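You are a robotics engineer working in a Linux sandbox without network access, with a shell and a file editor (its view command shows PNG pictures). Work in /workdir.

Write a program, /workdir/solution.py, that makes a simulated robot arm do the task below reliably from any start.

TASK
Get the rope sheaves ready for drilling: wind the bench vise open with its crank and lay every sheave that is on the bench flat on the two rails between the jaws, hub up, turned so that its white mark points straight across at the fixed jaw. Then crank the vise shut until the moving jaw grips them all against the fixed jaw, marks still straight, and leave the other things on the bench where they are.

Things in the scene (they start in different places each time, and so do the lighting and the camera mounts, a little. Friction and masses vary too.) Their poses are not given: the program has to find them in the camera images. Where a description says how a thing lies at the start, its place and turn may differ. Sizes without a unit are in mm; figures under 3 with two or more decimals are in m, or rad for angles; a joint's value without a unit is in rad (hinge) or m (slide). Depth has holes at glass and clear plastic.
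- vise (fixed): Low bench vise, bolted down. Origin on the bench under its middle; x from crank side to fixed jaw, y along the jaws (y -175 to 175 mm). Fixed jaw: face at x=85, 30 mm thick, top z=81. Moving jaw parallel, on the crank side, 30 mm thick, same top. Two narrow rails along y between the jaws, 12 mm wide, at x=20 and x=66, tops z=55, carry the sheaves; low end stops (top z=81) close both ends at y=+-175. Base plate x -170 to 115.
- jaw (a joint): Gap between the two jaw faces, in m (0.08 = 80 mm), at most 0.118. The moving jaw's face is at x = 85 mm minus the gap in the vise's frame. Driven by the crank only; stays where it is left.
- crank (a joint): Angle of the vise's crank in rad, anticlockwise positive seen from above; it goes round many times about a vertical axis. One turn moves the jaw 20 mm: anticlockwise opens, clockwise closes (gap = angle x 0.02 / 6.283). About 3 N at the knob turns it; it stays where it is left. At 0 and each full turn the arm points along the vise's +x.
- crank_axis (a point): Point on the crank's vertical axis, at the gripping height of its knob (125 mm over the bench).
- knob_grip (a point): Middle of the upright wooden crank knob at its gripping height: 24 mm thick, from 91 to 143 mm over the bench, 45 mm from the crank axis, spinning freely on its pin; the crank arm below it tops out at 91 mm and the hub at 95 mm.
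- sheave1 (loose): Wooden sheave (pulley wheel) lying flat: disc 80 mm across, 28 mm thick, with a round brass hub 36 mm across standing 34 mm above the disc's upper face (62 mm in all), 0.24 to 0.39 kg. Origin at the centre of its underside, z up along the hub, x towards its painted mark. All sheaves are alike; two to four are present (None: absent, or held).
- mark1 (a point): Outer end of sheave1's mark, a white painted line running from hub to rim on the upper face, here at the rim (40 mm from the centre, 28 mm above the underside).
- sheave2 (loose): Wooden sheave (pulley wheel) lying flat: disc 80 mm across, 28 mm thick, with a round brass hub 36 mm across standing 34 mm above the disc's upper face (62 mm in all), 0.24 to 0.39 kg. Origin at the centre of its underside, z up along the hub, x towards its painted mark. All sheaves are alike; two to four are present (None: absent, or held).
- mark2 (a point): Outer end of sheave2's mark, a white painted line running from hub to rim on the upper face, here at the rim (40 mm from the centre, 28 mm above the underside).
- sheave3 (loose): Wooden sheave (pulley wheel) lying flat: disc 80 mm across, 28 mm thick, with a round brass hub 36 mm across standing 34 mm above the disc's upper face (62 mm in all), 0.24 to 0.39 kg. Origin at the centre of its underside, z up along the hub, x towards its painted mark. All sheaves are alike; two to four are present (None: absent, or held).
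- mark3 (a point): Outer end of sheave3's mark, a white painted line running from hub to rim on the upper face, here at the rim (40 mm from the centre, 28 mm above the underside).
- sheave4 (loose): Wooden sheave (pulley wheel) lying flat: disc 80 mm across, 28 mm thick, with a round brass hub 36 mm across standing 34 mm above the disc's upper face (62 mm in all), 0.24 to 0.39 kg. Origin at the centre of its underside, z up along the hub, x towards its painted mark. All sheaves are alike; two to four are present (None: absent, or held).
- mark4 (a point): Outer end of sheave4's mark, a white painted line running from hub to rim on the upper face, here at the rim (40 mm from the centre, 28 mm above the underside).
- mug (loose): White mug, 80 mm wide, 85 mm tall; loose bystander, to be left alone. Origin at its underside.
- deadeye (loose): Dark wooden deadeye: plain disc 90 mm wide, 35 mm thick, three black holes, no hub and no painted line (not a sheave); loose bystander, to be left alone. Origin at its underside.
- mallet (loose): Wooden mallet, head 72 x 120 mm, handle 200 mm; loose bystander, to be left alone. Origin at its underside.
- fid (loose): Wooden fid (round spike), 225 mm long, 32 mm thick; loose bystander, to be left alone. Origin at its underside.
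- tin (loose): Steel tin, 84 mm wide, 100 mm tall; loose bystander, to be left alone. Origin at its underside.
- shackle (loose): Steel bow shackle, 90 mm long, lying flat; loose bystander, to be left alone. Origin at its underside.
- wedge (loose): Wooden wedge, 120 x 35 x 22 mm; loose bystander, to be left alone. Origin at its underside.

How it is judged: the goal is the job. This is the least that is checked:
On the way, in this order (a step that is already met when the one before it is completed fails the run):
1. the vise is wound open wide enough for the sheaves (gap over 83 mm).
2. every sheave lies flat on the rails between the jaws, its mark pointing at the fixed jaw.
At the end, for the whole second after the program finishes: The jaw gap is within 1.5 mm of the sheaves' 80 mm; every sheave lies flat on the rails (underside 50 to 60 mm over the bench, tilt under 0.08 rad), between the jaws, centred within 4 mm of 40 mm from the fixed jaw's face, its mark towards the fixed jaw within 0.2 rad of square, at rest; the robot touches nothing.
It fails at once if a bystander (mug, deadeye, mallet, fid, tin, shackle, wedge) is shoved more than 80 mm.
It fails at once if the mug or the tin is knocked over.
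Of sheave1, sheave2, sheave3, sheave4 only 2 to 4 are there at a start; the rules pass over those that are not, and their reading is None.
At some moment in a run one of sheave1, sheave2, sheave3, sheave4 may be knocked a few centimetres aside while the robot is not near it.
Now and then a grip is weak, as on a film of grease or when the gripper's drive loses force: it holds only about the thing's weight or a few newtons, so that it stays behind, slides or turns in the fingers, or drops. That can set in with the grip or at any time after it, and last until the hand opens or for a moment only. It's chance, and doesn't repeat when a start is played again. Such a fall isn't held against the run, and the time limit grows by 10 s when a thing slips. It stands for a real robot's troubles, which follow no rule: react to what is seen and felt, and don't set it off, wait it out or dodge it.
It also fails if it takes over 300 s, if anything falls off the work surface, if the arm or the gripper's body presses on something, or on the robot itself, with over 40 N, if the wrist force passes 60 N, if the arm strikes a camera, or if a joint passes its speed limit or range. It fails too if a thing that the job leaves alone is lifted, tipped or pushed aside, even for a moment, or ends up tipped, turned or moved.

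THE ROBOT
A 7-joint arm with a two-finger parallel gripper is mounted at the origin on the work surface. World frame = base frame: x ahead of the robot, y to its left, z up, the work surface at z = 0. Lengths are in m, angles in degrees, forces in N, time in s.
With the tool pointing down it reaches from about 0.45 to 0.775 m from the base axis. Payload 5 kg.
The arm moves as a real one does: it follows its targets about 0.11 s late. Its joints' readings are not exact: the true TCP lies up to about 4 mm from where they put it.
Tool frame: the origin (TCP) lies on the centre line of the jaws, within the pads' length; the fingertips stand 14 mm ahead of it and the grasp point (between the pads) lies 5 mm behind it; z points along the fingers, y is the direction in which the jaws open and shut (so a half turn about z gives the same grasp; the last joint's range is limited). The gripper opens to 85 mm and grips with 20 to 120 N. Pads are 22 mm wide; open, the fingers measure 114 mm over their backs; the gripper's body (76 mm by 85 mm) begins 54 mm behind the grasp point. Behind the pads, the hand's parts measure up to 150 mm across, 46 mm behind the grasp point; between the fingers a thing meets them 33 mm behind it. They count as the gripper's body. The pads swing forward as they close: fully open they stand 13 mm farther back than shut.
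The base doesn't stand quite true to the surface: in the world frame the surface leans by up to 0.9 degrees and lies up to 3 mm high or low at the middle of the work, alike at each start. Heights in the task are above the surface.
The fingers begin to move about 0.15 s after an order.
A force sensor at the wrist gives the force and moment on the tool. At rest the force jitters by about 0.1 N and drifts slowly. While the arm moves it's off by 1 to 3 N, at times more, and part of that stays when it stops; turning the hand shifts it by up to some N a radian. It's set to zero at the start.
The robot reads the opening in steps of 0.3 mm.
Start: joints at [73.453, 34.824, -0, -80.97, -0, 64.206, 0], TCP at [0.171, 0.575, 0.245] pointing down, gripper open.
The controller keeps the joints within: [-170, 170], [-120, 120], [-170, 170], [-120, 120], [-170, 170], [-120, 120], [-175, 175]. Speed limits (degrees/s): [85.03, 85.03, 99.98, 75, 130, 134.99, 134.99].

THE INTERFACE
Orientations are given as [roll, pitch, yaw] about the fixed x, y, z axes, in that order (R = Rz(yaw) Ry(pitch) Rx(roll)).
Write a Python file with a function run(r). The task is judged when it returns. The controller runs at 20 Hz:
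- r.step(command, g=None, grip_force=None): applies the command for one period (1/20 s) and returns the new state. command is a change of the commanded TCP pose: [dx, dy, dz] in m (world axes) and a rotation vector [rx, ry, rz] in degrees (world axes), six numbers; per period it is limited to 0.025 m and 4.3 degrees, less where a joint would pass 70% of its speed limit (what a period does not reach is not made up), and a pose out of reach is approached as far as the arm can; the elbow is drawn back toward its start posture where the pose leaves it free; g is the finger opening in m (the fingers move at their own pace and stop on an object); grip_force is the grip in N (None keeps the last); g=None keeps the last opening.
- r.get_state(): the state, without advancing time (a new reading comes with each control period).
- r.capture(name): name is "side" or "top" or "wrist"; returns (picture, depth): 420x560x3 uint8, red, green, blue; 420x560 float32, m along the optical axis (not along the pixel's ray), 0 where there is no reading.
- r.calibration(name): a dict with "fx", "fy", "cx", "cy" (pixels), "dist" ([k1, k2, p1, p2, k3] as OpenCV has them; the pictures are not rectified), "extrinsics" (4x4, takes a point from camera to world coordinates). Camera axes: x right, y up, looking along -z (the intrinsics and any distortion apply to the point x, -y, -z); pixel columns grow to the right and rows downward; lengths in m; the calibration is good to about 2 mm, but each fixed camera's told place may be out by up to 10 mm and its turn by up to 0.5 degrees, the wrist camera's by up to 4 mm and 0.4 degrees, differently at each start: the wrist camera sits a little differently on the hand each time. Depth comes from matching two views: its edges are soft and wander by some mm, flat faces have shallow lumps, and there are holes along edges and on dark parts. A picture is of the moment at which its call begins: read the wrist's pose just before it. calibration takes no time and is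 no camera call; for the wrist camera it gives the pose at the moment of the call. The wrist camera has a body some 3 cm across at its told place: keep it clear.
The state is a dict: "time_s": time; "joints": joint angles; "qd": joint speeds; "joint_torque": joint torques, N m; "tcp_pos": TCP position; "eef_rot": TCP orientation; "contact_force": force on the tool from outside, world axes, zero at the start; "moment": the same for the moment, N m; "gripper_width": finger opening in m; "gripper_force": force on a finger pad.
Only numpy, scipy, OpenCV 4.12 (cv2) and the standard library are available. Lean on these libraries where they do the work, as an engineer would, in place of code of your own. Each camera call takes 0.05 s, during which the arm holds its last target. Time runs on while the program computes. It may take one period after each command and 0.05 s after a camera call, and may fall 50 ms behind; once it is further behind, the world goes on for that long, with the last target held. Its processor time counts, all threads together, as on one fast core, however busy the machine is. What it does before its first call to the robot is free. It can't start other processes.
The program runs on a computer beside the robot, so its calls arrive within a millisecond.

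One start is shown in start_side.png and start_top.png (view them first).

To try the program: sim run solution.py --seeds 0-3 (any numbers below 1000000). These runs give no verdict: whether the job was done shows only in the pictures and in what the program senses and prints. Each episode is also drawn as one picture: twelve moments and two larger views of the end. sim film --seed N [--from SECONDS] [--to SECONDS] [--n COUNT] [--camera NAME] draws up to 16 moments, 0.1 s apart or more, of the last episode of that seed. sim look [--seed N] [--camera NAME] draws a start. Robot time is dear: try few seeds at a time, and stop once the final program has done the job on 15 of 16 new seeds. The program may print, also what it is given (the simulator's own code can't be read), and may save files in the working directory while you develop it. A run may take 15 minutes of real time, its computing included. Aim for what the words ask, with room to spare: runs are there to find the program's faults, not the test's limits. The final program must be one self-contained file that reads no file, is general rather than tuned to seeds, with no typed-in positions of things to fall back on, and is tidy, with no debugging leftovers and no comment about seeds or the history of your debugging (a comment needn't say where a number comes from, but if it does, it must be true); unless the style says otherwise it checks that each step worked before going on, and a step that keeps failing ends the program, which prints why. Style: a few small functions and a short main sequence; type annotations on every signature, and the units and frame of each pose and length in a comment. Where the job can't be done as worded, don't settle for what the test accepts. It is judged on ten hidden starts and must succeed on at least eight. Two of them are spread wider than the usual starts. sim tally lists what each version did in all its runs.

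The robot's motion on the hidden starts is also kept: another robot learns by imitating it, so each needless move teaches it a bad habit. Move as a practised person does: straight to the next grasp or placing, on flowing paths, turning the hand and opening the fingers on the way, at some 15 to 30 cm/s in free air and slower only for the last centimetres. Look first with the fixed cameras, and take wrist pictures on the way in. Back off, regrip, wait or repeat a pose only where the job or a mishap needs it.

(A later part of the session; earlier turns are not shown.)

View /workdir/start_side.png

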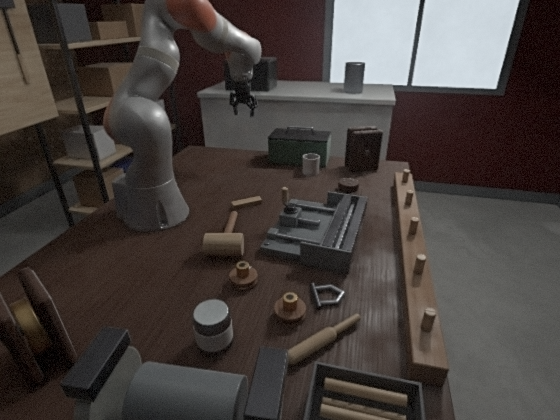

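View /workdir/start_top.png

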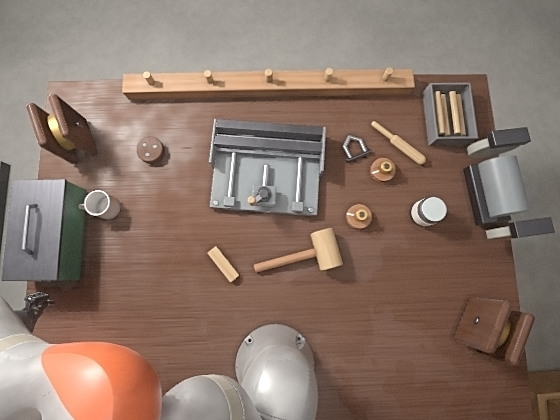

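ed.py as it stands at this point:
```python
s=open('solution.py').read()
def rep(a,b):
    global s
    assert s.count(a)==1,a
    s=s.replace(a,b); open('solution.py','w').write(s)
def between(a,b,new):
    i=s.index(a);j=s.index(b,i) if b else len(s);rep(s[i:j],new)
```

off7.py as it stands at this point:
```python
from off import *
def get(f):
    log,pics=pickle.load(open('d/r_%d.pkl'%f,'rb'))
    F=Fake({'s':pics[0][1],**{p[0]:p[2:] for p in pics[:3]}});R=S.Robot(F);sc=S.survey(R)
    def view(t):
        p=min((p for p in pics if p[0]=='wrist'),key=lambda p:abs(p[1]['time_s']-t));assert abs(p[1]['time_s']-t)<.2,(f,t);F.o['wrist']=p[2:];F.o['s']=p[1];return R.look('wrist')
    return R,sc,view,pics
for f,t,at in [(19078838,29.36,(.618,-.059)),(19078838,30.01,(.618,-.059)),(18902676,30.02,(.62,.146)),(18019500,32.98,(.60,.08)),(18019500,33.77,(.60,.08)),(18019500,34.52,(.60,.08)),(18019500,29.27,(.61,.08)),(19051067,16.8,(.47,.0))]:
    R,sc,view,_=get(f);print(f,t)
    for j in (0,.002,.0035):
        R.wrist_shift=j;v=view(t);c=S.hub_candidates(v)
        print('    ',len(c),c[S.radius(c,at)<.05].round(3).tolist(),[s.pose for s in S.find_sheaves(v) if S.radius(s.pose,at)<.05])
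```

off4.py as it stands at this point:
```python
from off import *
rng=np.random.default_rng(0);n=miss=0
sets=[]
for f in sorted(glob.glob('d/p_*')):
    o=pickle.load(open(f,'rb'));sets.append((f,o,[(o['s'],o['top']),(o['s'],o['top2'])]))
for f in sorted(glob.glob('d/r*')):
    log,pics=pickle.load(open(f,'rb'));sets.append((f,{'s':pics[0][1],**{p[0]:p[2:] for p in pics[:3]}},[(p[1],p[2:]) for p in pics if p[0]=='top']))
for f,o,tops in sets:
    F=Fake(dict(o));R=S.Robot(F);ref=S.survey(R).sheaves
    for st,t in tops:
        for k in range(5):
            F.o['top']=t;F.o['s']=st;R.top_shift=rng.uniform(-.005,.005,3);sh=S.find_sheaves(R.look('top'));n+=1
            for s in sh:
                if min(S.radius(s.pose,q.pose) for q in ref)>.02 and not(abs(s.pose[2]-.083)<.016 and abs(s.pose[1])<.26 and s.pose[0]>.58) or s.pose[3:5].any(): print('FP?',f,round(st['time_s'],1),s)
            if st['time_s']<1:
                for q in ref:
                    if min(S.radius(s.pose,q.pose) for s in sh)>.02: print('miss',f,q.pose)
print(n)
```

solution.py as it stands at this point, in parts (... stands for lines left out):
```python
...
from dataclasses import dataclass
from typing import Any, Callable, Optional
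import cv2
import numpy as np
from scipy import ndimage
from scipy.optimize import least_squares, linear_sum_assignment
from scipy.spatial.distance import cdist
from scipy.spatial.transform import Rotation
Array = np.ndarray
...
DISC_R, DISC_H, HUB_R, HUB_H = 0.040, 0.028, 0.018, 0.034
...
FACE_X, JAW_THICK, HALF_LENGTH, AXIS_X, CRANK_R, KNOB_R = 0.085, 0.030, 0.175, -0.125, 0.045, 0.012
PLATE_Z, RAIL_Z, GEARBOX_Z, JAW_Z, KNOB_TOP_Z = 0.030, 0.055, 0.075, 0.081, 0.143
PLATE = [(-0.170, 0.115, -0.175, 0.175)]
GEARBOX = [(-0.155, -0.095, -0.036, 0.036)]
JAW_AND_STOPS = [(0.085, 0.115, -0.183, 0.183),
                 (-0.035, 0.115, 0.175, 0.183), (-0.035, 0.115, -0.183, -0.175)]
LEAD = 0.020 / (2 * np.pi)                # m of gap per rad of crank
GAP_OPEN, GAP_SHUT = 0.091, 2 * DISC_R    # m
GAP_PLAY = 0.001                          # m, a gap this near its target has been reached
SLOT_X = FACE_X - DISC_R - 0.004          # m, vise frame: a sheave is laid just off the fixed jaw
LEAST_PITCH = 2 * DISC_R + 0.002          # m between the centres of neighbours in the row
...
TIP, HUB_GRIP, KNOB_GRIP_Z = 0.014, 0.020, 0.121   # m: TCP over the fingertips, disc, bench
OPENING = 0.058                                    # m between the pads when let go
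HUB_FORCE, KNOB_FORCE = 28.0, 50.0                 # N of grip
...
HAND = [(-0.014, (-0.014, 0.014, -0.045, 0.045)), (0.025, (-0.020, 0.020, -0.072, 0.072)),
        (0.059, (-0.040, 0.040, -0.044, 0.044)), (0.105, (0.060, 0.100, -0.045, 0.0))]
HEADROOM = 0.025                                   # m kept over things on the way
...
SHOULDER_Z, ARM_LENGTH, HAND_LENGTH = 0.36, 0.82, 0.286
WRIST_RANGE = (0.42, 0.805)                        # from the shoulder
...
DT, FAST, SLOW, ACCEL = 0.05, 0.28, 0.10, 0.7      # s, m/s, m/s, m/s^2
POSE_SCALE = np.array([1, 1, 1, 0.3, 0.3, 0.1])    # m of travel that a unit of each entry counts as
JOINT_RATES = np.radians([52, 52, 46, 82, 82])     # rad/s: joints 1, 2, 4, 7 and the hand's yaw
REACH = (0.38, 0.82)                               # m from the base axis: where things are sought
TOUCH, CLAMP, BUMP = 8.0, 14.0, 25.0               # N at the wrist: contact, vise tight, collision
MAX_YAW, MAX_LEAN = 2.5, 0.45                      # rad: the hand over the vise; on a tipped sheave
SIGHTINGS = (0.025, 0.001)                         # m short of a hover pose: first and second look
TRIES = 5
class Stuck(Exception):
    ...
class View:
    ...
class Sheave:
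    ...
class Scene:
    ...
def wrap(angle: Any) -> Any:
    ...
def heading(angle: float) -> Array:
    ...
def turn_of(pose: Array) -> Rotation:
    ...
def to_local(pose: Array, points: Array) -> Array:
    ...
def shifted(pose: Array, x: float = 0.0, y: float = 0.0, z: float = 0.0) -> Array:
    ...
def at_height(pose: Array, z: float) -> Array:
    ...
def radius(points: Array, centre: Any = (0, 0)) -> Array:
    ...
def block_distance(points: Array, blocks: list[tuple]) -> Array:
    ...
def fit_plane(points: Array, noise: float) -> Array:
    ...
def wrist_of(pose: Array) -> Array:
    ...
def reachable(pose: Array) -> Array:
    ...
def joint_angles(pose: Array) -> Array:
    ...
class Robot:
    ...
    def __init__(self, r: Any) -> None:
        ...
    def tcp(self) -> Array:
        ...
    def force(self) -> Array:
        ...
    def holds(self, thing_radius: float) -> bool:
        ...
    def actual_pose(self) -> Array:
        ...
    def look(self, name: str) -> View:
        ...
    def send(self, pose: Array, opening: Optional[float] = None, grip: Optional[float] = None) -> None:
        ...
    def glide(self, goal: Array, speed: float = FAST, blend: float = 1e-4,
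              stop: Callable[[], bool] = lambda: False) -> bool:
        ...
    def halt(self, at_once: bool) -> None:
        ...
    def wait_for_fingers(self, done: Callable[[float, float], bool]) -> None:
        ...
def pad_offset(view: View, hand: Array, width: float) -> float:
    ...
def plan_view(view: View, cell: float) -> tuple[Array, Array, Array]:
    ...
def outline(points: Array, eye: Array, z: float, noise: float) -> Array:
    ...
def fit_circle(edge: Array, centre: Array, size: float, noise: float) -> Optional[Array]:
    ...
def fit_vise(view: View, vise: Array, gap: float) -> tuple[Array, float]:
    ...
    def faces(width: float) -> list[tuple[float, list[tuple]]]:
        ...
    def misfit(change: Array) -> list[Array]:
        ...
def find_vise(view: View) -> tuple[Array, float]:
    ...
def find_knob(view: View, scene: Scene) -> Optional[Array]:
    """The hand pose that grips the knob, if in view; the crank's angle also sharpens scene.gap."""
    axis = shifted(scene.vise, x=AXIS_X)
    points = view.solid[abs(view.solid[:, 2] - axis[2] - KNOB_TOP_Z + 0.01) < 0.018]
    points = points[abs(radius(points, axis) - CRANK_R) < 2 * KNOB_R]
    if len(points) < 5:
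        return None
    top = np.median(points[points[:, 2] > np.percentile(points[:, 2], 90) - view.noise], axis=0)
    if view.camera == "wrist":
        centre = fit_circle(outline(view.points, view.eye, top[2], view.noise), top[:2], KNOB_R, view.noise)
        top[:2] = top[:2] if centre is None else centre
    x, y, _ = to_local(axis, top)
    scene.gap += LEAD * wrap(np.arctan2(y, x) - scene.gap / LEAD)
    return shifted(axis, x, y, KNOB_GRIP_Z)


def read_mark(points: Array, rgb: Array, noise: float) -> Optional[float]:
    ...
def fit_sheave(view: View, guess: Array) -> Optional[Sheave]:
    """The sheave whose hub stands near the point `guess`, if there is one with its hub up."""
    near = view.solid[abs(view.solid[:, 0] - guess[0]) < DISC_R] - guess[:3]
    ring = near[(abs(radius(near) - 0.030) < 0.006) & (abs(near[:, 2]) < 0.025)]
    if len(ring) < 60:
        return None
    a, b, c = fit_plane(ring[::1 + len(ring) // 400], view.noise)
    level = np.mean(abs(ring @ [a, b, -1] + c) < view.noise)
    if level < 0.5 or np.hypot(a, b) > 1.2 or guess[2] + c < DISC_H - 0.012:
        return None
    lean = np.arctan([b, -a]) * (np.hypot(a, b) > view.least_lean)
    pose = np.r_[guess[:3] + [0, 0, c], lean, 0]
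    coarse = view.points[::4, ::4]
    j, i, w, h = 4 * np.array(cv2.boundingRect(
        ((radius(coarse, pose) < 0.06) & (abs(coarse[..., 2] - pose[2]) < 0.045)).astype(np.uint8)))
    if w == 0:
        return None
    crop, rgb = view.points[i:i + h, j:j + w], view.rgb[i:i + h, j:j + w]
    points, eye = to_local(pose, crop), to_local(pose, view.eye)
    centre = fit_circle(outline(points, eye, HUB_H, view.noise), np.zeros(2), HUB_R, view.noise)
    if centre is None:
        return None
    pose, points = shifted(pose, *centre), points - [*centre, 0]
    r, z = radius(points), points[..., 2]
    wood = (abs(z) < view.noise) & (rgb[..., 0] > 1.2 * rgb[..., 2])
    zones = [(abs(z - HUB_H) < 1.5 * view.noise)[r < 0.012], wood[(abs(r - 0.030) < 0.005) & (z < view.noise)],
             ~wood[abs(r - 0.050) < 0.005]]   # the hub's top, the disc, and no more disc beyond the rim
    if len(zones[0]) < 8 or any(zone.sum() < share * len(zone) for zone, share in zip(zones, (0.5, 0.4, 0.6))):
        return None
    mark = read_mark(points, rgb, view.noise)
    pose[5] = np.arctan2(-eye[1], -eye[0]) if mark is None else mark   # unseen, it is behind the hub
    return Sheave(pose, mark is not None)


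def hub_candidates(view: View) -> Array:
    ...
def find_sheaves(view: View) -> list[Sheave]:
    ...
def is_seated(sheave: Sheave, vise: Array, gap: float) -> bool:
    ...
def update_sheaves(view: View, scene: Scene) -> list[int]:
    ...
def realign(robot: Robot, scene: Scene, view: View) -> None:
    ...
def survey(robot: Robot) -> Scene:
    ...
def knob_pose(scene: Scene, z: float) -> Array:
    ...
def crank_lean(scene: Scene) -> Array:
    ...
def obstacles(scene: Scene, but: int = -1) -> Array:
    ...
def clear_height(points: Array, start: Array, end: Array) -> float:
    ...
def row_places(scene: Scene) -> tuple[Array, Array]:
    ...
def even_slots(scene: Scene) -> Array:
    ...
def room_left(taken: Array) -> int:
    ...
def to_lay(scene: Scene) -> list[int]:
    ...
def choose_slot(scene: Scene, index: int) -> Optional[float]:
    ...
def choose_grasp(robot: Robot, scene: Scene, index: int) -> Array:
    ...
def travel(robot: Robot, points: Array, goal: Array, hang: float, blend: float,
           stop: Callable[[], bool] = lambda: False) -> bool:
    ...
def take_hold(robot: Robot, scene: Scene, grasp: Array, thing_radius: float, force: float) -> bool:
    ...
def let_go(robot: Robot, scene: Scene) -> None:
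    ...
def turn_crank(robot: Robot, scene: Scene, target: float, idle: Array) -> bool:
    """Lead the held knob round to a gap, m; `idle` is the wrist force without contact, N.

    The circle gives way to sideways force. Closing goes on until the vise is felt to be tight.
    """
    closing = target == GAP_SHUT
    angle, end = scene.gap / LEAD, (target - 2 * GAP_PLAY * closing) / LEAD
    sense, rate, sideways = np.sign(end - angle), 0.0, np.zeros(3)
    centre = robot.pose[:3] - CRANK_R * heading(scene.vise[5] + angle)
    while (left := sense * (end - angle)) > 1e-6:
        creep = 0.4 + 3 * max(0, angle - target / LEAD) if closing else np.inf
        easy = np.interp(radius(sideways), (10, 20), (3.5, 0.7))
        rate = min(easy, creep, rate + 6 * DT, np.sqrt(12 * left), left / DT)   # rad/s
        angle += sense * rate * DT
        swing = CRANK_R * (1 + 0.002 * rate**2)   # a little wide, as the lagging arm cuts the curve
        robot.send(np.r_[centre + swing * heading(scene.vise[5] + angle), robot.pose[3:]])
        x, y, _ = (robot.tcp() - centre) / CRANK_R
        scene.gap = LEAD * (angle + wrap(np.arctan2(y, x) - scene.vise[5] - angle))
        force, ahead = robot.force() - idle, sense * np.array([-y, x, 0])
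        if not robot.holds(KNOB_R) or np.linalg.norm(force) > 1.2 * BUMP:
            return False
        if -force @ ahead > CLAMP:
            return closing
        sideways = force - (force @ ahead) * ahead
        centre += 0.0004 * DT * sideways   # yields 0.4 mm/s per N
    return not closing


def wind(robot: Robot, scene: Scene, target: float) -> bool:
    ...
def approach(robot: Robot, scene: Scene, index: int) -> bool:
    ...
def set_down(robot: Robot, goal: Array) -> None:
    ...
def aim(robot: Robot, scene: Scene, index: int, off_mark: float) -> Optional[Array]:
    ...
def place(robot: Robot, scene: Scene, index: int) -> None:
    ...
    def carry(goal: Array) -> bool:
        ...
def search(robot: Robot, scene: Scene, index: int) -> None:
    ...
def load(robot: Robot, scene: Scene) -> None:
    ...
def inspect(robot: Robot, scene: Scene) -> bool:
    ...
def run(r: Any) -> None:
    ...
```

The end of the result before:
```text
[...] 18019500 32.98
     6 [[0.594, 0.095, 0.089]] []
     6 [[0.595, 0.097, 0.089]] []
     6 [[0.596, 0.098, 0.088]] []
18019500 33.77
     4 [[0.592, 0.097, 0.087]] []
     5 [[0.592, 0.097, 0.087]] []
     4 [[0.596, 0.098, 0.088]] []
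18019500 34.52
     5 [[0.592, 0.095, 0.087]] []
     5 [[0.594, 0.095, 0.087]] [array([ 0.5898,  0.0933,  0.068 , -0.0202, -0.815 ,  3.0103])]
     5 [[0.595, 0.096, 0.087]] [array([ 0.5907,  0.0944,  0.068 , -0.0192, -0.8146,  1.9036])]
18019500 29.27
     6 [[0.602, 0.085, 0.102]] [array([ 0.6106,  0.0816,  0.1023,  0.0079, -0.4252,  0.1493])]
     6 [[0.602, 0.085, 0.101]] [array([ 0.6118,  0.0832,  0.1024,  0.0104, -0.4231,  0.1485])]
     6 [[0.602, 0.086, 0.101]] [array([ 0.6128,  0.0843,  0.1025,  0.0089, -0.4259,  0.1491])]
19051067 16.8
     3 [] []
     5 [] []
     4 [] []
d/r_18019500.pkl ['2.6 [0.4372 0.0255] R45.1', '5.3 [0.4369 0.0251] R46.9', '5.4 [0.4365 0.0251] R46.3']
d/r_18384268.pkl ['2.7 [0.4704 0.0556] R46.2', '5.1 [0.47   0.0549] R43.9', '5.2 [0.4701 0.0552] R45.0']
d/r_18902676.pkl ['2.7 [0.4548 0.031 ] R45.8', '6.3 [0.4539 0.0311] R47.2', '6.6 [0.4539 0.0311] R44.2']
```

```bash
cd /workdir; python3 - <<'E'
from ed import rep,between
rep("""    pose = np.r_[guess[:3] + [0, 0, c], lean, 0]
""","""    pose = np.r_[guess[:3] + [0, 0, c], lean, 0]
    pose = shifted(pose, *to_local(pose, guess[:3] + [0, 0, HUB_H])[:2])
""")
rep("The sheave whose hub stands near the point `guess`, if there is one with its hub up.","The sheave whose hub's top is about HUB_H above the point `guess`, if there is one.")
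rep("""    lean = np.arctan([b, -a]) * (np.hypot(a, b) > view.least_lean)
""","""    lean = np.array([b, -a]) * (np.arctan(slope) / slope if slope > view.least_lean else 0)
""")
rep("    level = np.mean(abs(ring @ [a, b, -1] + c) < view.noise)\n    if level < 0.5 or np.hypot(a, b) > 1.2","    slope, on_plane = np.hypot(a, b), abs(ring @ [a, b, -1] + c) < view.noise\n    if on_plane.mean() < 0.4 or slope > 1.3")
rep("    return shifted(axis, x, y, KNOB_GRIP_Z)","    return knob_pose(scene, KNOB_GRIP_Z)")
rep("1.2 * BUMP","1.4 * BUMP")
E
python3 off7.py; python3 off4.py; cat solution.py
```

```text
19078838 29.36
     6 [[0.629, -0.056, 0.084]] [array([ 0.6169, -0.0609,  0.0871, -0.0641,  0.6877, -0.1072])]
     6 [[0.63, -0.054, 0.084]] [array([ 0.6179, -0.0591,  0.0871, -0.0643,  0.6824, -0.1047])]
     6 [[0.63, -0.052, 0.084]] [array([ 0.6184, -0.0578,  0.0872, -0.0657,  0.6863, -0.1058])]
19078838 30.01
     5 [[0.629, -0.056, 0.084]] [array([ 0.6167, -0.0614,  0.0867, -0.0699,  0.6837, -0.1366])]
     6 [[0.63, -0.053, 0.084]] [array([ 0.6175, -0.0595,  0.0868, -0.0715,  0.6867, -0.1367])]
     7 [[0.63, -0.052, 0.084]] [array([ 0.6181, -0.0582,  0.0868, -0.071 ,  0.6858, -0.1366])]
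18902676 30.02
     4 [[0.631, 0.148, 0.079]] [array([0.6202, 0.1434, 0.0809, 0.0369, 0.6912, 0.5457])]
     4 [[0.63, 0.149, 0.079]] [array([0.6197, 0.1454, 0.081 , 0.038 , 0.6894, 0.5436])]
     4 [[0.63, 0.151, 0.079]] [array([0.6194, 0.1469, 0.081 , 0.0381, 0.6896, 0.543 ])]
18019500 32.98
     6 [[0.594, 0.095, 0.089]] [array([ 0.61  ,  0.0912,  0.0926, -0.0225, -0.7806,  0.1143])]
     6 [[0.595, 0.097, 0.089]] []
     6 [[0.596, 0.098, 0.088]] []
18019500 33.77
     4 [[0.592, 0.097, 0.087]] [array([ 0.612 ,  0.0993,  0.0955, -0.0263, -0.7695, -0.1292])]
     5 [[0.592, 0.097, 0.087]] [array([ 0.6121,  0.0931,  0.0929,  0.0181, -0.8125,  0.1264])]
     4 [[0.596, 0.098, 0.088]] [array([ 0.6128,  0.0943,  0.0926,  0.0242, -0.8048,  0.1282])]
18019500 34.52
     5 [[0.592, 0.095, 0.087]] [array([ 0.6121,  0.0916,  0.0929, -0.016 , -0.8195,  0.1144])]
     5 [[0.594, 0.095, 0.087]] [array([ 0.6133,  0.0937,  0.0929, -0.0155, -0.8149,  0.1004])]
     5 [[0.595, 0.096, 0.087]] [array([ 0.6142,  0.0948,  0.0929, -0.0147, -0.8146,  0.1019])]
18019500 29.27
     6 [[0.602, 0.085, 0.102]] [array([ 0.6106,  0.0816,  0.1023,  0.0074, -0.4252,  0.1493])]
     6 [[0.602, 0.085, 0.101]] [array([ 0.6118,  0.0832,  0.1024,  0.0098, -0.4231,  0.1487])]
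     6 [[0.602, 0.086, 0.101]] [array([ 0.6128,  0.0843,  0.1025,  0.0084, -0.4259,  0.1494])]
19051067 16.8
     3 [] []
     5 [] []
     4 [] []
FP? d/r_18384268.pkl 18.8 Sheave(pose=array([ 0.5684, -0.426 ,  0.0246, -0.    ,  0.    ,  0.1041]), mark_seen=True, seated=False, dropped=False)
FP? d/r_18384268.pkl 18.8 Sheave(pose=array([ 0.5704, -0.4242,  0.0171,  0.    ,  0.    ,  0.1189]), mark_seen=True, seated=False, dropped=False)
FP? d/r_18384268.pkl 18.8 Sheave(pose=array([ 0.5728, -0.4281,  0.0174, -0.    , -0.    ,  0.1187]), mark_seen=True, seated=False, dropped=False)
FP? d/r_18384268.pkl 18.8 Sheave(pose=array([ 0.5751, -0.4266,  0.0166, -0.    , -0.    ,  0.1189]), mark_seen=True, seated=False, dropped=False)
FP? d/r_18384268.pkl 18.8 Sheave(pose=array([ 0.5731, -0.4272,  0.0164, -0.    ,  0.    ,  0.1041]), mark_seen=True, seated=False, dropped=False)
FP? d/r_18384268.pkl 22.1 Sheave(pose=array([ 0.5771, -0.4229,  0.0255, -0.    ,  0.    ,  0.0537]), mark_seen=True, seated=False, dropped=False)
FP? d/r_18384268.pkl 22.1 Sheave(pose=array([ 0.576 , -0.4245,  0.0174, -0.    ,  0.    ,  0.0464]), mark_seen=True, seated=False, dropped=False)
FP? d/r_18384268.pkl 22.1 Sheave(pose=array([ 0.5705, -0.4219,  0.0203, -0.    ,  0.    ,  0.0489]), mark_seen=True, seated=False, dropped=False)
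FP? d/r_18384268.pkl 22.1 Sheave(pose=array([ 0.5771, -0.4223,  0.0223, -0.    ,  0.    ,  0.0569]), mark_seen=True, seated=False, dropped=False)
FP? d/r_18384268.pkl 22.1 Sheave(pose=array([ 0.5724, -0.419 ,  0.0234, -0.    ,  0.    ,  0.0464]), mark_seen=True, seated=False, dropped=False)
FP? d/r_18384268.pkl 26.0 Sheave(pose=array([ 0.5766, -0.422 ,  0.0191, -0.    ,  0.    ,  0.113 ]), mark_seen=True, seated=False, dropped=False)
FP? d/r_18384268.pkl 26.0 Sheave(pose=array([ 0.571 , -0.4216,  0.0186, -0.    ,  0.    ,  0.113 ]), mark_seen=True, seated=False, dropped=False)
FP? d/r_18384268.pkl 26.0 Sheave(pose=array([ 0.5766, -0.4199,  0.0221, -0.    ,  0.    ,  0.1154]), mark_seen=True, seated=False, dropped=False)
FP? d/r_18384268.pkl 26.0 Sheave(pose=array([ 0.5788, -0.4297,  0.0208, -0.    ,  0.    ,  0.118 ]), mark_seen=True, seated=False, dropped=False)
FP? d/r_18384268.pkl 26.0 Sheave(pose=array([ 0.5707, -0.421 ,  0.0248, -0.    ,  0.    ,  0.113 ]), mark_seen=True, seated=False, dropped=False)
FP? d/r_18393578.pkl 41.7 Sheave(pose=array([ 0.6872, -0.0307,  0.0813, -0.091 , -0.2868, -0.0404]), mark_seen=True, seated=False, dropped=False)
FP? d/r_18393578.pkl 41.7 Sheave(pose=array([ 0.6878, -0.0297,  0.0827, -0.075 , -0.2993, -0.0743]), mark_seen=True, seated=False, dropped=False)
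FP? d/r_18393578.pkl 44.8 Sheave(pose=array([ 0.1193, -0.6079,  0.096 , -0.7185,  0.5029,  0.566 ]), mark_seen=False, seated=False, dropped=False)
FP? d/r_18399288.pkl 31.3 Sheave(pose=array([ 0.658 , -0.0154,  0.1   , -0.4022,  0.0398, -0.437 ]), mark_seen=True, seated=False, dropped=False)
FP? d/r_18399288.pkl 31.3 Sheave(pose=array([ 0.6538, -0.0095,  0.0948, -0.3689,  0.0055,  0.8209]), mark_seen=False, seated=False, dropped=False)
FP? d/r_18413731.pkl 46.1 Sheave(pose=array([ 0.67  ,  0.0137,  0.0832,  0.3652, -0.0903, -0.9433]), mark_seen=False, seated=False, dropped=False)
FP? d/r_18413731.pkl 46.1 Sheave(pose=array([ 0.6753,  0.0134,  0.0857,  0.3599, -0.0942, -0.9441]), mark_seen=False, seated=False, dropped=False)
FP? d/r_18443270.pkl 26.3 Sheave(pose=array([ 0.6698,  0.0472,  0.088 , -0.3915,  0.0468,  3.0281]), mark_seen=True, seated=False, dropped=False)
FP? d/r_18456879.pkl 22.3 Sheave(pose=array([ 0.4561,  0.3994,  0.0268,  0.1606,  0.2479, -2.1379]), mark_seen=True, seated=False, dropped=False)
FP? d/r_18456879.pkl 22.3 Sheave(pose=array([0.4552, 0.395 , 0.034 , 0.2007, 0.3071, 0.317 ]), mark_seen=False, seated=False, dropped=False)
FP? d/r_18456879.pkl 26.8 Sheave(pose=array([ 0.6043, -0.1702,  0.0533,  0.3548, -0.3431, -1.3193]), mark_seen=True, seated=False, dropped=False)
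FP? d/r_18456879.pkl 26.8 Sheave(pose=array([ 0.6118, -0.1705,  0.0466,  0.2852, -0.3661, -1.3937]), mark_seen=True, seated=False, dropped=False)
FP? d/r_19078838.pkl 12.6 Sheave(pose=array([ 0.3695, -0.3608,  0.029 , -0.2718, -0.1466, -3.0373]), mark_seen=False, seated=False, dropped=False)
FP? d/r_19078838.pkl 12.6 Sheave(pose=array([ 0.3635, -0.3572,  0.0269, -0.2879, -0.1936,  3.0974]), mark_seen=False, seated=False, dropped=False)
FP? d/r_19078838.pkl 12.6 Sheave(pose=array([ 0.3648, -0.3552,  0.0266, -0.3403, -0.1798,  2.6872]), mark_seen=False, seated=False, dropped=False)
FP? d/r_19078838.pkl 12.6 Sheave(pose=array([ 0.3682, -0.361 ,  0.0295, -0.2645, -0.1855, -3.0073]), mark_seen=False, seated=False, dropped=False)
FP? d/r_19078838.pkl 22.1 Sheave(pose=array([ 0.6136,  0.1083,  0.0948,  0.2357, -0.1772, -0.2768]), mark_seen=True, seated=False, dropped=False)
FP? d/r_19078838.pkl 28.6 Sheave(pose=array([ 0.6106,  0.0741,  0.0959, -0.2081, -0.2168,  1.3815]), mark_seen=False, seated=False, dropped=False)
FP? d/r_19104473.pkl 19.6 Sheave(pose=array([ 0.4093, -0.3907,  0.0237, -0.3034,  0.005 , -1.5732]), mark_seen=True, seated=False, dropped=False)
FP? d/r_19112122.pkl 24.7 Sheave(pose=array([ 0.4168,  0.4726,  0.0299,  0.4568,  0.2312, -1.9669]), mark_seen=True, seated=False, dropped=False)
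FP? d/r_19112122.pkl 42.9 Sheave(pose=array([ 0.0912, -0.5687,  0.068 ,  0.5515, -0.29  , -1.9827]), mark_seen=False, seated=False, dropped=False)
1225
"""Wind the vise open, lay the sheaves in it with their marks to the fixed jaw, wind it shut.

Units: m, rad, s, N. Positions are in the bench frame unless a comment says otherwise: the
robot's base frame, levelled so that the bench top is z = 0.
A pose is [x, y, z, lean about x, lean about y, yaw]. The hand's pose is that of the TCP (no lean:
pointing down); a sheave's is the centre of its disc's upper face, with the yaw of its mark.
"""
from dataclasses import dataclass
from typing import Any, Callable, Optional

import cv2
import numpy as np
from scipy import ndimage
from scipy.optimize import least_squares, linear_sum_assignment
from scipy.spatial.distance import cdist
from scipy.spatial.transform import Rotation

Array = np.ndarray

# Sheave, m.
DISC_R, DISC_H, HUB_R, HUB_H = 0.040, 0.028, 0.018, 0.034
# Vise, m in its own frame; a block is (x from, x to, y from, y to).
FACE_X, JAW_THICK, HALF_LENGTH, AXIS_X, CRANK_R, KNOB_R = 0.085, 0.030, 0.175, -0.125, 0.045, 0.012
PLATE_Z, RAIL_Z, GEARBOX_Z, JAW_Z, KNOB_TOP_Z = 0.030, 0.055, 0.075, 0.081, 0.143
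PLATE = [(-0.170, 0.115, -0.175, 0.175)]
GEARBOX = [(-0.155, -0.095, -0.036, 0.036)]
JAW_AND_STOPS = [(0.085, 0.115, -0.183, 0.183),
                 (-0.035, 0.115, 0.175, 0.183), (-0.035, 0.115, -0.183, -0.175)]
LEAD = 0.020 / (2 * np.pi)                # m of gap per rad of crank
GAP_OPEN, GAP_SHUT = 0.091, 2 * DISC_R    # m
GAP_PLAY = 0.001                          # m, a gap this near its target has been reached
SLOT_X = FACE_X - DISC_R - 0.004          # m, vise frame: a sheave is laid just off the fixed jaw
LEAST_PITCH = 2 * DISC_R + 0.002          # m between the centres of neighbours in the row
# Hand.
TIP, HUB_GRIP, KNOB_GRIP_Z = 0.014, 0.020, 0.121   # m: TCP over the fingertips, disc, bench
OPENING = 0.058                                    # m between the pads when let go
HUB_FORCE, KNOB_FORCE = 28.0, 50.0                 # N of grip
# Room for fingers, knuckles, body and camera: (underside over the TCP, block), m, hand pose frame.
HAND = [(-0.014, (-0.014, 0.014, -0.045, 0.045)), (0.025, (-0.020, 0.020, -0.072, 0.072)),
        (0.059, (-0.040, 0.040, -0.044, 0.044)), (0.105, (0.060, 0.100, -0.045, 0.0))]
HEADROOM = 0.025                                   # m kept over things on the way
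# Arm, m.
SHOULDER_Z, ARM_LENGTH, HAND_LENGTH = 0.36, 0.82, 0.286
WRIST_RANGE = (0.42, 0.805)                        # from the shoulder
# Motion.
DT, FAST, SLOW, ACCEL = 0.05, 0.28, 0.10, 0.7      # s, m/s, m/s, m/s^2
POSE_SCALE = np.array([1, 1, 1, 0.3, 0.3, 0.1])    # m of travel that a unit of each entry counts as
JOINT_RATES = np.radians([52, 52, 46, 82, 82])     # rad/s: joints 1, 2, 4, 7 and the hand's yaw
REACH = (0.38, 0.82)                               # m from the base axis: where things are sought
TOUCH, CLAMP, BUMP = 8.0, 14.0, 25.0               # N at the wrist: contact, vise tight, collision
MAX_YAW, MAX_LEAN = 2.5, 0.45                      # rad: the hand over the vise; on a tipped sheave
SIGHTINGS = (0.025, 0.001)                         # m short of a hover pose: first and second look
TRIES = 5


class Stuck(Exception):
    """A step keeps failing; the message says why."""


@dataclass
class View:
    camera: str
    rgb: Array
    points: Array       # m, for each pixel; NaN without depth
    solid: Array        # m, a thinned list of the points, without the hand and smeared edges
    eye: Array          # m, the camera's place
    noise: float        # m, how far a flat face's points stray
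    least_lean: float   # rad, the smallest lean of a sheave that stands out from the noise


@dataclass
class Sheave:
    pose: Array
    mark_seen: bool
    seated: bool = False
    dropped: bool = False


@dataclass
class Scene:
    vise: Array     # pose
    gap: float      # m
    sheaves: list[Sheave]
    clutter: Array  # m, points on everything that stays put


# ---------------------------------------------------------------- geometry

def wrap(angle: Any) -> Any:
    return (angle + np.pi) % (2 * np.pi) - np.pi


def heading(angle: float) -> Array:
    return np.array([np.cos(angle), np.sin(angle), 0])


def turn_of(pose: Array) -> Rotation:
    return Rotation.from_rotvec([pose[3], pose[4], 0]) * Rotation.from_rotvec([0, 0, pose[5]])


def to_local(pose: Array, points: Array) -> Array:
    """Bench points in the frame of a pose."""
    return (points - pose[:3]) @ turn_of(pose).as_matrix()


def shifted(pose: Array, x: float = 0.0, y: float = 0.0, z: float = 0.0) -> Array:
    """The pose moved along its own axes, m."""
    return np.r_[pose[:3] + turn_of(pose).apply([x, y, z]), pose[3:]]


def at_height(pose: Array, z: float) -> Array:
    """The pose moved to z m above the bench."""
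    return np.r_[pose[:2], z, pose[3:]]


def radius(points: Array, centre: Any = (0, 0)) -> Array:
    """Distance in x and y, m."""
    return np.hypot(points[..., 0] - centre[0], points[..., 1] - centre[1])


def block_distance(points: Array, blocks: list[tuple]) -> Array:
    """Distance in x and y to the nearest block, m; negative inside."""
    x0, x1, y0, y1 = np.array(blocks).T[..., None]
    dx = np.maximum(x0 - points[:, 0], points[:, 0] - x1)
    dy = np.maximum(y0 - points[:, 1], points[:, 1] - y1)
    return np.where((dx > 0) & (dy > 0), np.hypot(dx, dy), np.maximum(dx, dy)).min(axis=0)


def fit_plane(points: Array, noise: float) -> Array:
    """[a, b, c] of the plane z = ax + by + c on which most of the points lie."""
    rows = np.c_[points[:, :2], np.ones(len(points))]
    plane = np.array([0, 0, np.median(points[:, 2])])
    for scale in noise * np.array([4, 3, 2, 1, 1, 1]):
        weight = 1 / (1 + ((rows @ plane - points[:, 2]) / scale) ** 2)
        plane = np.linalg.lstsq(rows * weight[:, None], points[:, 2] * weight, rcond=None)[0]
    return plane


def wrist_of(pose: Array) -> Array:
    """The wrist joint of a hand pose, m from the shoulder joint."""
    return shifted(pose, z=HAND_LENGTH)[:3] - [0, 0, SHOULDER_Z]


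def reachable(pose: Array) -> Array:
    """The hand pose, moved in or out as far as the elbow's range requires."""
    wrist = wrist_of(pose)
    out = np.sqrt(np.clip(np.linalg.norm(wrist), *WRIST_RANGE) ** 2 - wrist[2] ** 2)
    return np.r_[pose[:2] + wrist[:2] * (out / radius(wrist) - 1), pose[2:]]


def joint_angles(pose: Array) -> Array:
    """Joints 1, 2, 4, 7 and the hand's yaw, rad; close enough to pace the motion."""
    wrist = wrist_of(pose)
    elbow = 2 * np.arccos(min(1, np.linalg.norm(wrist) / ARM_LENGTH))
    base, shoulder = np.arctan2(wrist[1], wrist[0]), np.arctan2(radius(wrist), wrist[2]) - elbow / 2
    return np.array([base, shoulder, elbow, base - pose[5], pose[5]])


# ---------------------------------------------------------------- robot

class Robot:
    """The arm and its cameras, in the bench frame."""

    def __init__(self, r: Any) -> None:
        self.r, self.rays = r, {}
        self.top_shift = np.zeros(3)   # m, brings the top camera's points onto the wrist camera's
        self.wrist_shift = 0.0         # m along the hand's y, centres the fingers in the wrist view
        self.axes, self.origin = Rotation.identity(), np.zeros(3)   # bench frame in the world
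        self.state = r.get_state()
        self.pose = np.r_[self.tcp(), 0, 0, np.radians(self.state["eef_rot"][2])]   # as commanded
        views = [self.look(name) for name in ("top", "side", "wrist")]
        self.wrist_shift = pad_offset(views[-1], self.pose, self.state["gripper_width"])
        points = np.vstack([view.solid[::8] for view in views])
        a, b, c = fit_plane(points[(abs(points[:, 2]) < 0.025) & (radius(points) < REACH[1])], 0.008)
        self.axes, self.origin = Rotation.from_rotvec([b, -a, 0]), np.array([0, 0, c])
< truncated lines 245-590 >
...n reach."""
    short = WRIST_RANGE[0] + 0.01 + CRANK_R - radius(shifted(scene.vise, x=AXIS_X))
    return np.arcsin(max(0, short) / HAND_LENGTH) * heading(scene.vise[5] + np.pi / 2)[:2]


def obstacles(scene: Scene, but: int = -1) -> Array:
    """Points, m, on the clutter, the knob and the hubs of all sheaves but one."""
    hubs = [shifted(s.pose, z=HUB_H)[:3] for i, s in enumerate(scene.sheaves) if i != but]
    return np.vstack([scene.clutter, knob_pose(scene, KNOB_TOP_Z)[:3], *hubs])


def clear_height(points: Array, start: Array, end: Array) -> float:
    """Height, m, at which fingertips or a sheave pass over the points on a straight way."""
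    way = end[:2] - start[:2]
    along = np.clip((points[:, :2] - start[:2]) @ way / (way @ way + 1e-9), 0, 1)
    beside = radius(points[:, :2] - along[:, None] * way, start)
    return points[beside < DISC_R + 0.028, 2].max(initial=0) + HEADROOM


def row_places(scene: Scene) -> tuple[Array, Array]:
    """Each sheave's y, m in the vise frame, and whether it takes up room between the jaws."""
    x, y, _ = to_local(scene.vise, np.array([s.pose[:3] for s in scene.sheaves])).T
    return y, (abs(x - SLOT_X) < 2 * DISC_R) & (abs(y) < HALF_LENGTH + 0.02)


def even_slots(scene: Scene) -> Array:
    """The y, m in the vise frame, of an evenly spaced row of all the sheaves."""
    count = len(scene.sheaves)
    return min(0.11, 2 * (HALF_LENGTH + DISC_R) / (count + 1)) * (np.arange(count) - (count - 1) / 2)


def room_left(taken: Array) -> int:
    """How many more sheaves fit in the row beside those at the given y, m in the vise frame."""
    ends = np.sort(np.r_[taken, -HALF_LENGTH - DISC_R, HALF_LENGTH + DISC_R])
    return int(np.maximum(np.diff(ends) // LEAST_PITCH - 1, 0).sum())


def to_lay(scene: Scene) -> list[int]:
    """The sheaves not seated, and the most displaced seated one if the row has no room for them."""
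    ys, _ = row_places(scene)
    seated = [i for i, sheave in enumerate(scene.sheaves) if sheave.seated]
    waiting = [i for i in range(len(ys)) if i not in seated]
    if room_left(ys[seated]) < len(waiting):
        waiting.append(max(seated, key=lambda i: abs(even_slots(scene) - ys[i]).min()))
    return waiting


def choose_slot(scene: Scene, index: int) -> Optional[float]:
    """A sheave's y in the row, m in the vise frame, leaving the nearer places to those on its side."""
    (ys, inside), slots = row_places(scene), even_slots(scene)
    others = np.arange(len(ys)) != index
    taken, outside = ys[inside & others], ys[~inside & others]
    slots = np.delete(slots, linear_sum_assignment(abs(taken[:, None] - slots))[1])
    behind = 0 if inside[index] else np.count_nonzero(outside * ys[index] > 0)
    slots = sorted(slots, key=lambda slot: abs(slot - ys[index]))
    last = HALF_LENGTH + DISC_R - LEAST_PITCH
    spots = np.arange(-last, last, 0.001)
    play = abs(spots[:, None] - np.r_[taken, -last - LEAST_PITCH, last + LEAST_PITCH]).min(axis=1) - LEAST_PITCH
    order = np.argsort(abs(spots - slots[behind]) - 2 * np.minimum(play, 0.003))
    for y in spots[order][play[order] >= 0]:
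        if room_left(np.r_[taken, y]) >= len(outside):
            return y
    return next((y for y in slots if all(abs(taken - y) > LEAST_PITCH)), None)


def choose_grasp(robot: Robot, scene: Scene, index: int) -> Array:
    """Hand pose on the hub: clear of the neighbours, the mark in the camera's view, least turning."""
    grasp = shifted(scene.sheaves[index].pose, z=HUB_GRIP)
    for share in np.linspace(1, 0, 11):
        grasp[3:5] = share * scene.sheaves[index].pose[3:5]
        if np.hypot(*grasp[3:5]) < MAX_LEAN and radius(reachable(grasp), grasp) < 0.001:
            break
    askew = scene.sheaves[index].pose[3:5] - grasp[3:5]   # the pads allow this only about their own axis
    points = obstacles(scene, index)
    points = to_local(np.r_[grasp[:5], 0], points[(radius(points, grasp) > DISC_R) & (radius(points, grasp) < 0.13)])
    yaws = np.arctan2(grasp[1], grasp[0]) + np.radians(np.arange(-160, 161, 5))
    off_mark = wrap(yaws - grasp[5])
    laid = scene.vise[5] + off_mark
    cost = abs(yaws - robot.pose[5]) + abs(laid - yaws) + 0.5 * abs(off_mark) + 8 * (abs(off_mark) > 0.7)
    cost += 100 * (abs(laid) > MAX_YAW) + 100 * abs(askew @ [np.cos(yaws), np.sin(yaws)])
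    for underside, block in HAND:
        high = points[points[:, 2] > underside - 0.008]
        turned = np.outer(np.exp(-1j * yaws), high[:, 0] + 1j * high[:, 1])
        room = block_distance(np.c_[turned.real.ravel(), turned.imag.ravel()], [block])
        cost += 1000 * (0.02 - room.reshape(turned.shape).min(axis=1, initial=0.02))
    return np.r_[grasp[:5], yaws[np.argmin(cost)]]


# ---------------------------------------------------------------- acting

def travel(robot: Robot, points: Array, goal: Array, hang: float, blend: float,
           stop: Callable[[], bool] = lambda: False) -> bool:
    """Pass over the points, and round the robot's base, to above a pose.

    The lowest part of the hand or its load hangs `hang` m below the TCP.
    """
    start = robot.pose
    inmost = min(np.linspace(start, goal, 21), key=radius)
    bulge = min(0.46, radius(start), radius(goal)) / radius(inmost)
    corners = [np.r_[inmost[:2] * bulge, inmost[2:]]] if bulge > 1.05 else []
    route = [start, *corners, goal]
    z = max(goal[2], *(clear_height(points, a, b) + hang for a, b in zip(route, route[1:])))
    legs = [(at_height(corner, max(z, corner[2])), 0.1) for corner in corners] + [(at_height(goal, z), blend)]
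    if z - start[2] > 0.02:
        legs.insert(0, (np.r_[start[:2], z, goal[3:5], start[5]], min(HEADROOM, (z - start[2]) / 2)))
    return all(robot.glide(pose, FAST, near, stop) for pose, near in legs)


def take_hold(robot: Robot, scene: Scene, grasp: Array, thing_radius: float, force: float) -> bool:
    """Go down to a grasp and close the fingers, glancing over the bench meanwhile; True if firm."""
    touched = robot.force()[2] + TOUCH
    if not (radius(reachable(grasp), grasp) < 0.005 and robot.glide(shifted(grasp, z=0.04), FAST, 0.012)
            and robot.glide(grasp, SLOW, stop=lambda: robot.force()[2] > touched)):
        return False
    robot.send(robot.pose, 0.0, force)
    update_sheaves(robot.look("top"), scene)
    robot.wait_for_fingers(lambda width, change: width < OPENING - 0.004 and abs(change) < 0.0004)
    return robot.holds(thing_radius) and robot.state["gripper_force"] > force / 3


def let_go(robot: Robot, scene: Scene) -> None:
    """Open the fingers, glancing over the bench while they start, and draw them up and clear."""
    robot.send(robot.pose, OPENING)
    update_sheaves(robot.look("top"), scene)
    robot.wait_for_fingers(lambda width, _: width > OPENING - 0.012)
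    robot.glide(shifted(robot.pose, z=0.065), FAST, 0.018)


def turn_crank(robot: Robot, scene: Scene, target: float, idle: Array) -> bool:
    """Lead the held knob round to a gap, m; `idle` is the wrist force without contact, N.

    The circle gives way to sideways force. Closing goes on until the vise is felt to be tight.
    """
    closing = target == GAP_SHUT
    angle, end = scene.gap / LEAD, (target - 2 * GAP_PLAY * closing) / LEAD
    sense, rate, sideways = np.sign(end - angle), 0.0, np.zeros(3)
    centre = robot.pose[:3] - CRANK_R * heading(scene.vise[5] + angle)
    while (left := sense * (end - angle)) > 1e-6:
        creep = 0.4 + 3 * max(0, angle - target / LEAD) if closing else np.inf
        easy = np.interp(radius(sideways), (10, 20), (3.5, 0.7))
        rate = min(easy, creep, rate + 6 * DT, np.sqrt(12 * left), left / DT)   # rad/s
        angle += sense * rate * DT
        swing = CRANK_R * (1 + 0.002 * rate**2)   # a little wide, as the lagging arm cuts the curve
        robot.send(np.r_[centre + swing * heading(scene.vise[5] + angle), robot.pose[3:]])
        x, y, _ = (robot.tcp() - centre) / CRANK_R
        scene.gap = LEAD * (angle + wrap(np.arctan2(y, x) - scene.vise[5] - angle))
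        force, ahead = robot.force() - idle, sense * np.array([-y, x, 0])
        if not robot.holds(KNOB_R) or np.linalg.norm(force) > 1.4 * BUMP:
            return False
        if -force @ ahead > CLAMP:
            return closing
        sideways = force - (force @ ahead) * ahead
        centre += 0.0004 * DT * sideways   # yields 0.4 mm/s per N
    return not closing


def wind(robot: Robot, scene: Scene, target: float) -> bool:
    """Sight the knob on the way in, crank to a gap (m), and see on leaving whether it got there."""
    over = knob_pose(scene, KNOB_TOP_Z + TIP + HEADROOM)
    over[3:5] = crank_lean(scene)
    for blend in SIGHTINGS:
        travel(robot, obstacles(scene), over, TIP, blend)
        view = robot.look("wrist")
        realign(robot, scene, view)
        if (grasp := find_knob(view, scene)) is not None:
            break
    else:
        find_knob(robot.look("side"), scene)
        return False
    grasp[3:5], idle = over[3:5], robot.force()
    turned = take_hold(robot, scene, grasp, KNOB_R, KNOB_FORCE) and turn_crank(robot, scene, target, idle)
    let_go(robot, scene)
    find_knob(robot.look("wrist"), scene)
    done = turned and abs(scene.gap - target) < GAP_PLAY
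    if not done:
        print(f"cranking broke off at a gap of {scene.gap * 1000:.1f} mm")
    return done


def approach(robot: Robot, scene: Scene, index: int) -> bool:
    """Go over a sheave; True once the wrist camera has sighted it on the way in."""
    over = shifted(choose_grasp(robot, scene, index), z=0.07)
    return any(travel(robot, obstacles(scene), over, TIP, blend)
               and index in update_sheaves(robot.look("wrist"), scene) for blend in SIGHTINGS)


def set_down(robot: Robot, goal: Array) -> None:
    """Lower the held sheave to a hand pose, stopping if it lands early or is lost."""
    if robot.glide(at_height(goal, goal[2] + JAW_Z - RAIL_Z + 0.006), FAST, 0.004, lambda: not robot.holds(HUB_R)):
        landed = robot.force()[2] + TOUCH
        robot.glide(goal, SLOW / 2, stop=lambda: robot.force()[2] > landed or not robot.holds(HUB_R))


def aim(robot: Robot, scene: Scene, index: int, off_mark: float) -> Optional[Array]:
    """Hand pose that seats the held sheave, from one picture of it and the jaws; None without room.

    `off_mark`, rad, is the hand's yaw less the mark's as it was when gripped.
    """
    hand, view = robot.actual_pose(), robot.look("wrist")
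    scene.vise, _ = fit_vise(view, scene.vise, scene.gap)
    expected = shifted(hand, z=-HUB_GRIP)
    held = fit_sheave(view, expected) or Sheave(expected, False)
    for other in find_sheaves(view):
        nearest = min(scene.sheaves, key=lambda s: radius(s.pose, other.pose))
        if nearest.seated and radius(other.pose, hand) > HUB_R:
            nearest.pose[:2] = other.pose[:2]
    if (y := choose_slot(scene, index)) is None:
        return None
    seat = shifted(scene.vise, SLOT_X, y, RAIL_Z + DISC_H)
    seat[5] += wrap(hand[5] - held.pose[5]) if held.mark_seen else off_mark
    seat[5] = np.clip(seat[5], -MAX_YAW, MAX_YAW)
    seat[3:5] = Rotation.from_rotvec([0, 0, seat[5] - hand[5]]).apply([*(hand - held.pose)[3:5], 0])[:2]
    return shifted(seat, *-to_local(hand, held.pose[:3]))


def place(robot: Robot, scene: Scene, index: int) -> None:
    """Carry the held sheave to its slot and set it on the rails, or back if the way is blocked."""
    def carry(goal: Array) -> bool:
        return travel(robot, obstacles(scene, index), goal, HUB_GRIP + DISC_H, 0.01,
                      lambda: not robot.holds(HUB_R))

    if (slot_y := choose_slot(scene, index)) is None:
        return
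    sheave, start = scene.sheaves[index], robot.pose
    sheave.seated, off_mark = False, wrap(start[5] - sheave.pose[5])
    over = shifted(scene.vise, SLOT_X, slot_y)
    over[5] = np.clip(over[5] + off_mark, -MAX_YAW, MAX_YAW)
    goal = aim(robot, scene, index, off_mark) if carry(over) else None
    if goal is not None and (radius(goal, over) < 0.012 or carry(goal)):
        set_down(robot, goal)
        sheave.pose[5] = scene.vise[5]
    elif robot.holds(HUB_R) and carry(start):
        print("the way to a slot is blocked: putting the sheave back")
        set_down(robot, start)
    sheave.pose[:2] = robot.pose[:2]
    if not robot.holds(HUB_R):
        print("a sheave slipped out of the fingers")
        sheave.mark_seen, sheave.dropped = False, True


def search(robot: Robot, scene: Scene, index: int) -> None:
    """Look for a missing sheave from high over where it was last, from one side and then the other."""
    for side in (-0.05, 0.05):
        last = np.r_[scene.sheaves[index].pose[:2], 0.26, 0, 0, robot.pose[5]]
        travel(robot, obstacles(scene), shifted(last, -0.04, side), TIP, 0.005)
        if any(index in update_sheaves(robot.look(camera), scene) for camera in ("wrist", "top")):
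            return
    raise Stuck("a sheave is out of sight or no longer lies hub up")


def load(robot: Robot, scene: Scene) -> None:
    """Lay the sheaves, any amiss in the vise first and then the nearest; look at each on leaving it."""
    tries = [0] * len(scene.sheaves)
    while waiting := to_lay(scene):
        _, inside = row_places(scene)
        index = min(waiting, key=lambda i: (not inside[i], radius(scene.sheaves[i].pose, robot.pose)))
        tries[index] += 1
        if tries[index] > TRIES:
            raise Stuck("a sheave cannot be gripped or seated")
        in_sight = approach(robot, scene, index)
        if in_sight and index in to_lay(scene):
            if take_hold(robot, scene, choose_grasp(robot, scene, index), HUB_R, HUB_FORCE):
                place(robot, scene, index)
            let_go(robot, scene)
            in_sight = index in update_sheaves(robot.look("wrist"), scene)
        if not in_sight:
            search(robot, scene, index)


def inspect(robot: Robot, scene: Scene) -> bool:
    """Withdraw upwards from the crank until the wrist camera sees the whole row, and check it."""
    robot.glide(shifted(scene.vise, x=-0.04, z=0.25))
    for index in set(range(len(scene.sheaves))) - set(update_sheaves(robot.look("wrist"), scene)):
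        search(robot, scene, index)
    return all(sheave.seated for sheave in scene.sheaves)


def run(r: Any) -> None:
    robot = Robot(r)
    try:
        scene = survey(robot)
        robot.send(robot.pose, OPENING)
        for _ in range(TRIES):
            if to_lay(scene):
                if not any(wind(robot, scene, GAP_OPEN) for _ in range(TRIES)):
                    raise Stuck("the vise will not wind open")
                load(robot, scene)
            shut = wind(robot, scene, GAP_SHUT)
            if inspect(robot, scene) and shut:
                print(f"done: {len(scene.sheaves)} sheaves clamped, gap {scene.gap * 1000:.1f} mm")
                return
        raise Stuck("the vise will not shut on a straight row of sheaves")
    except Stuck as why:
        print(f"stopped: {why}")
```

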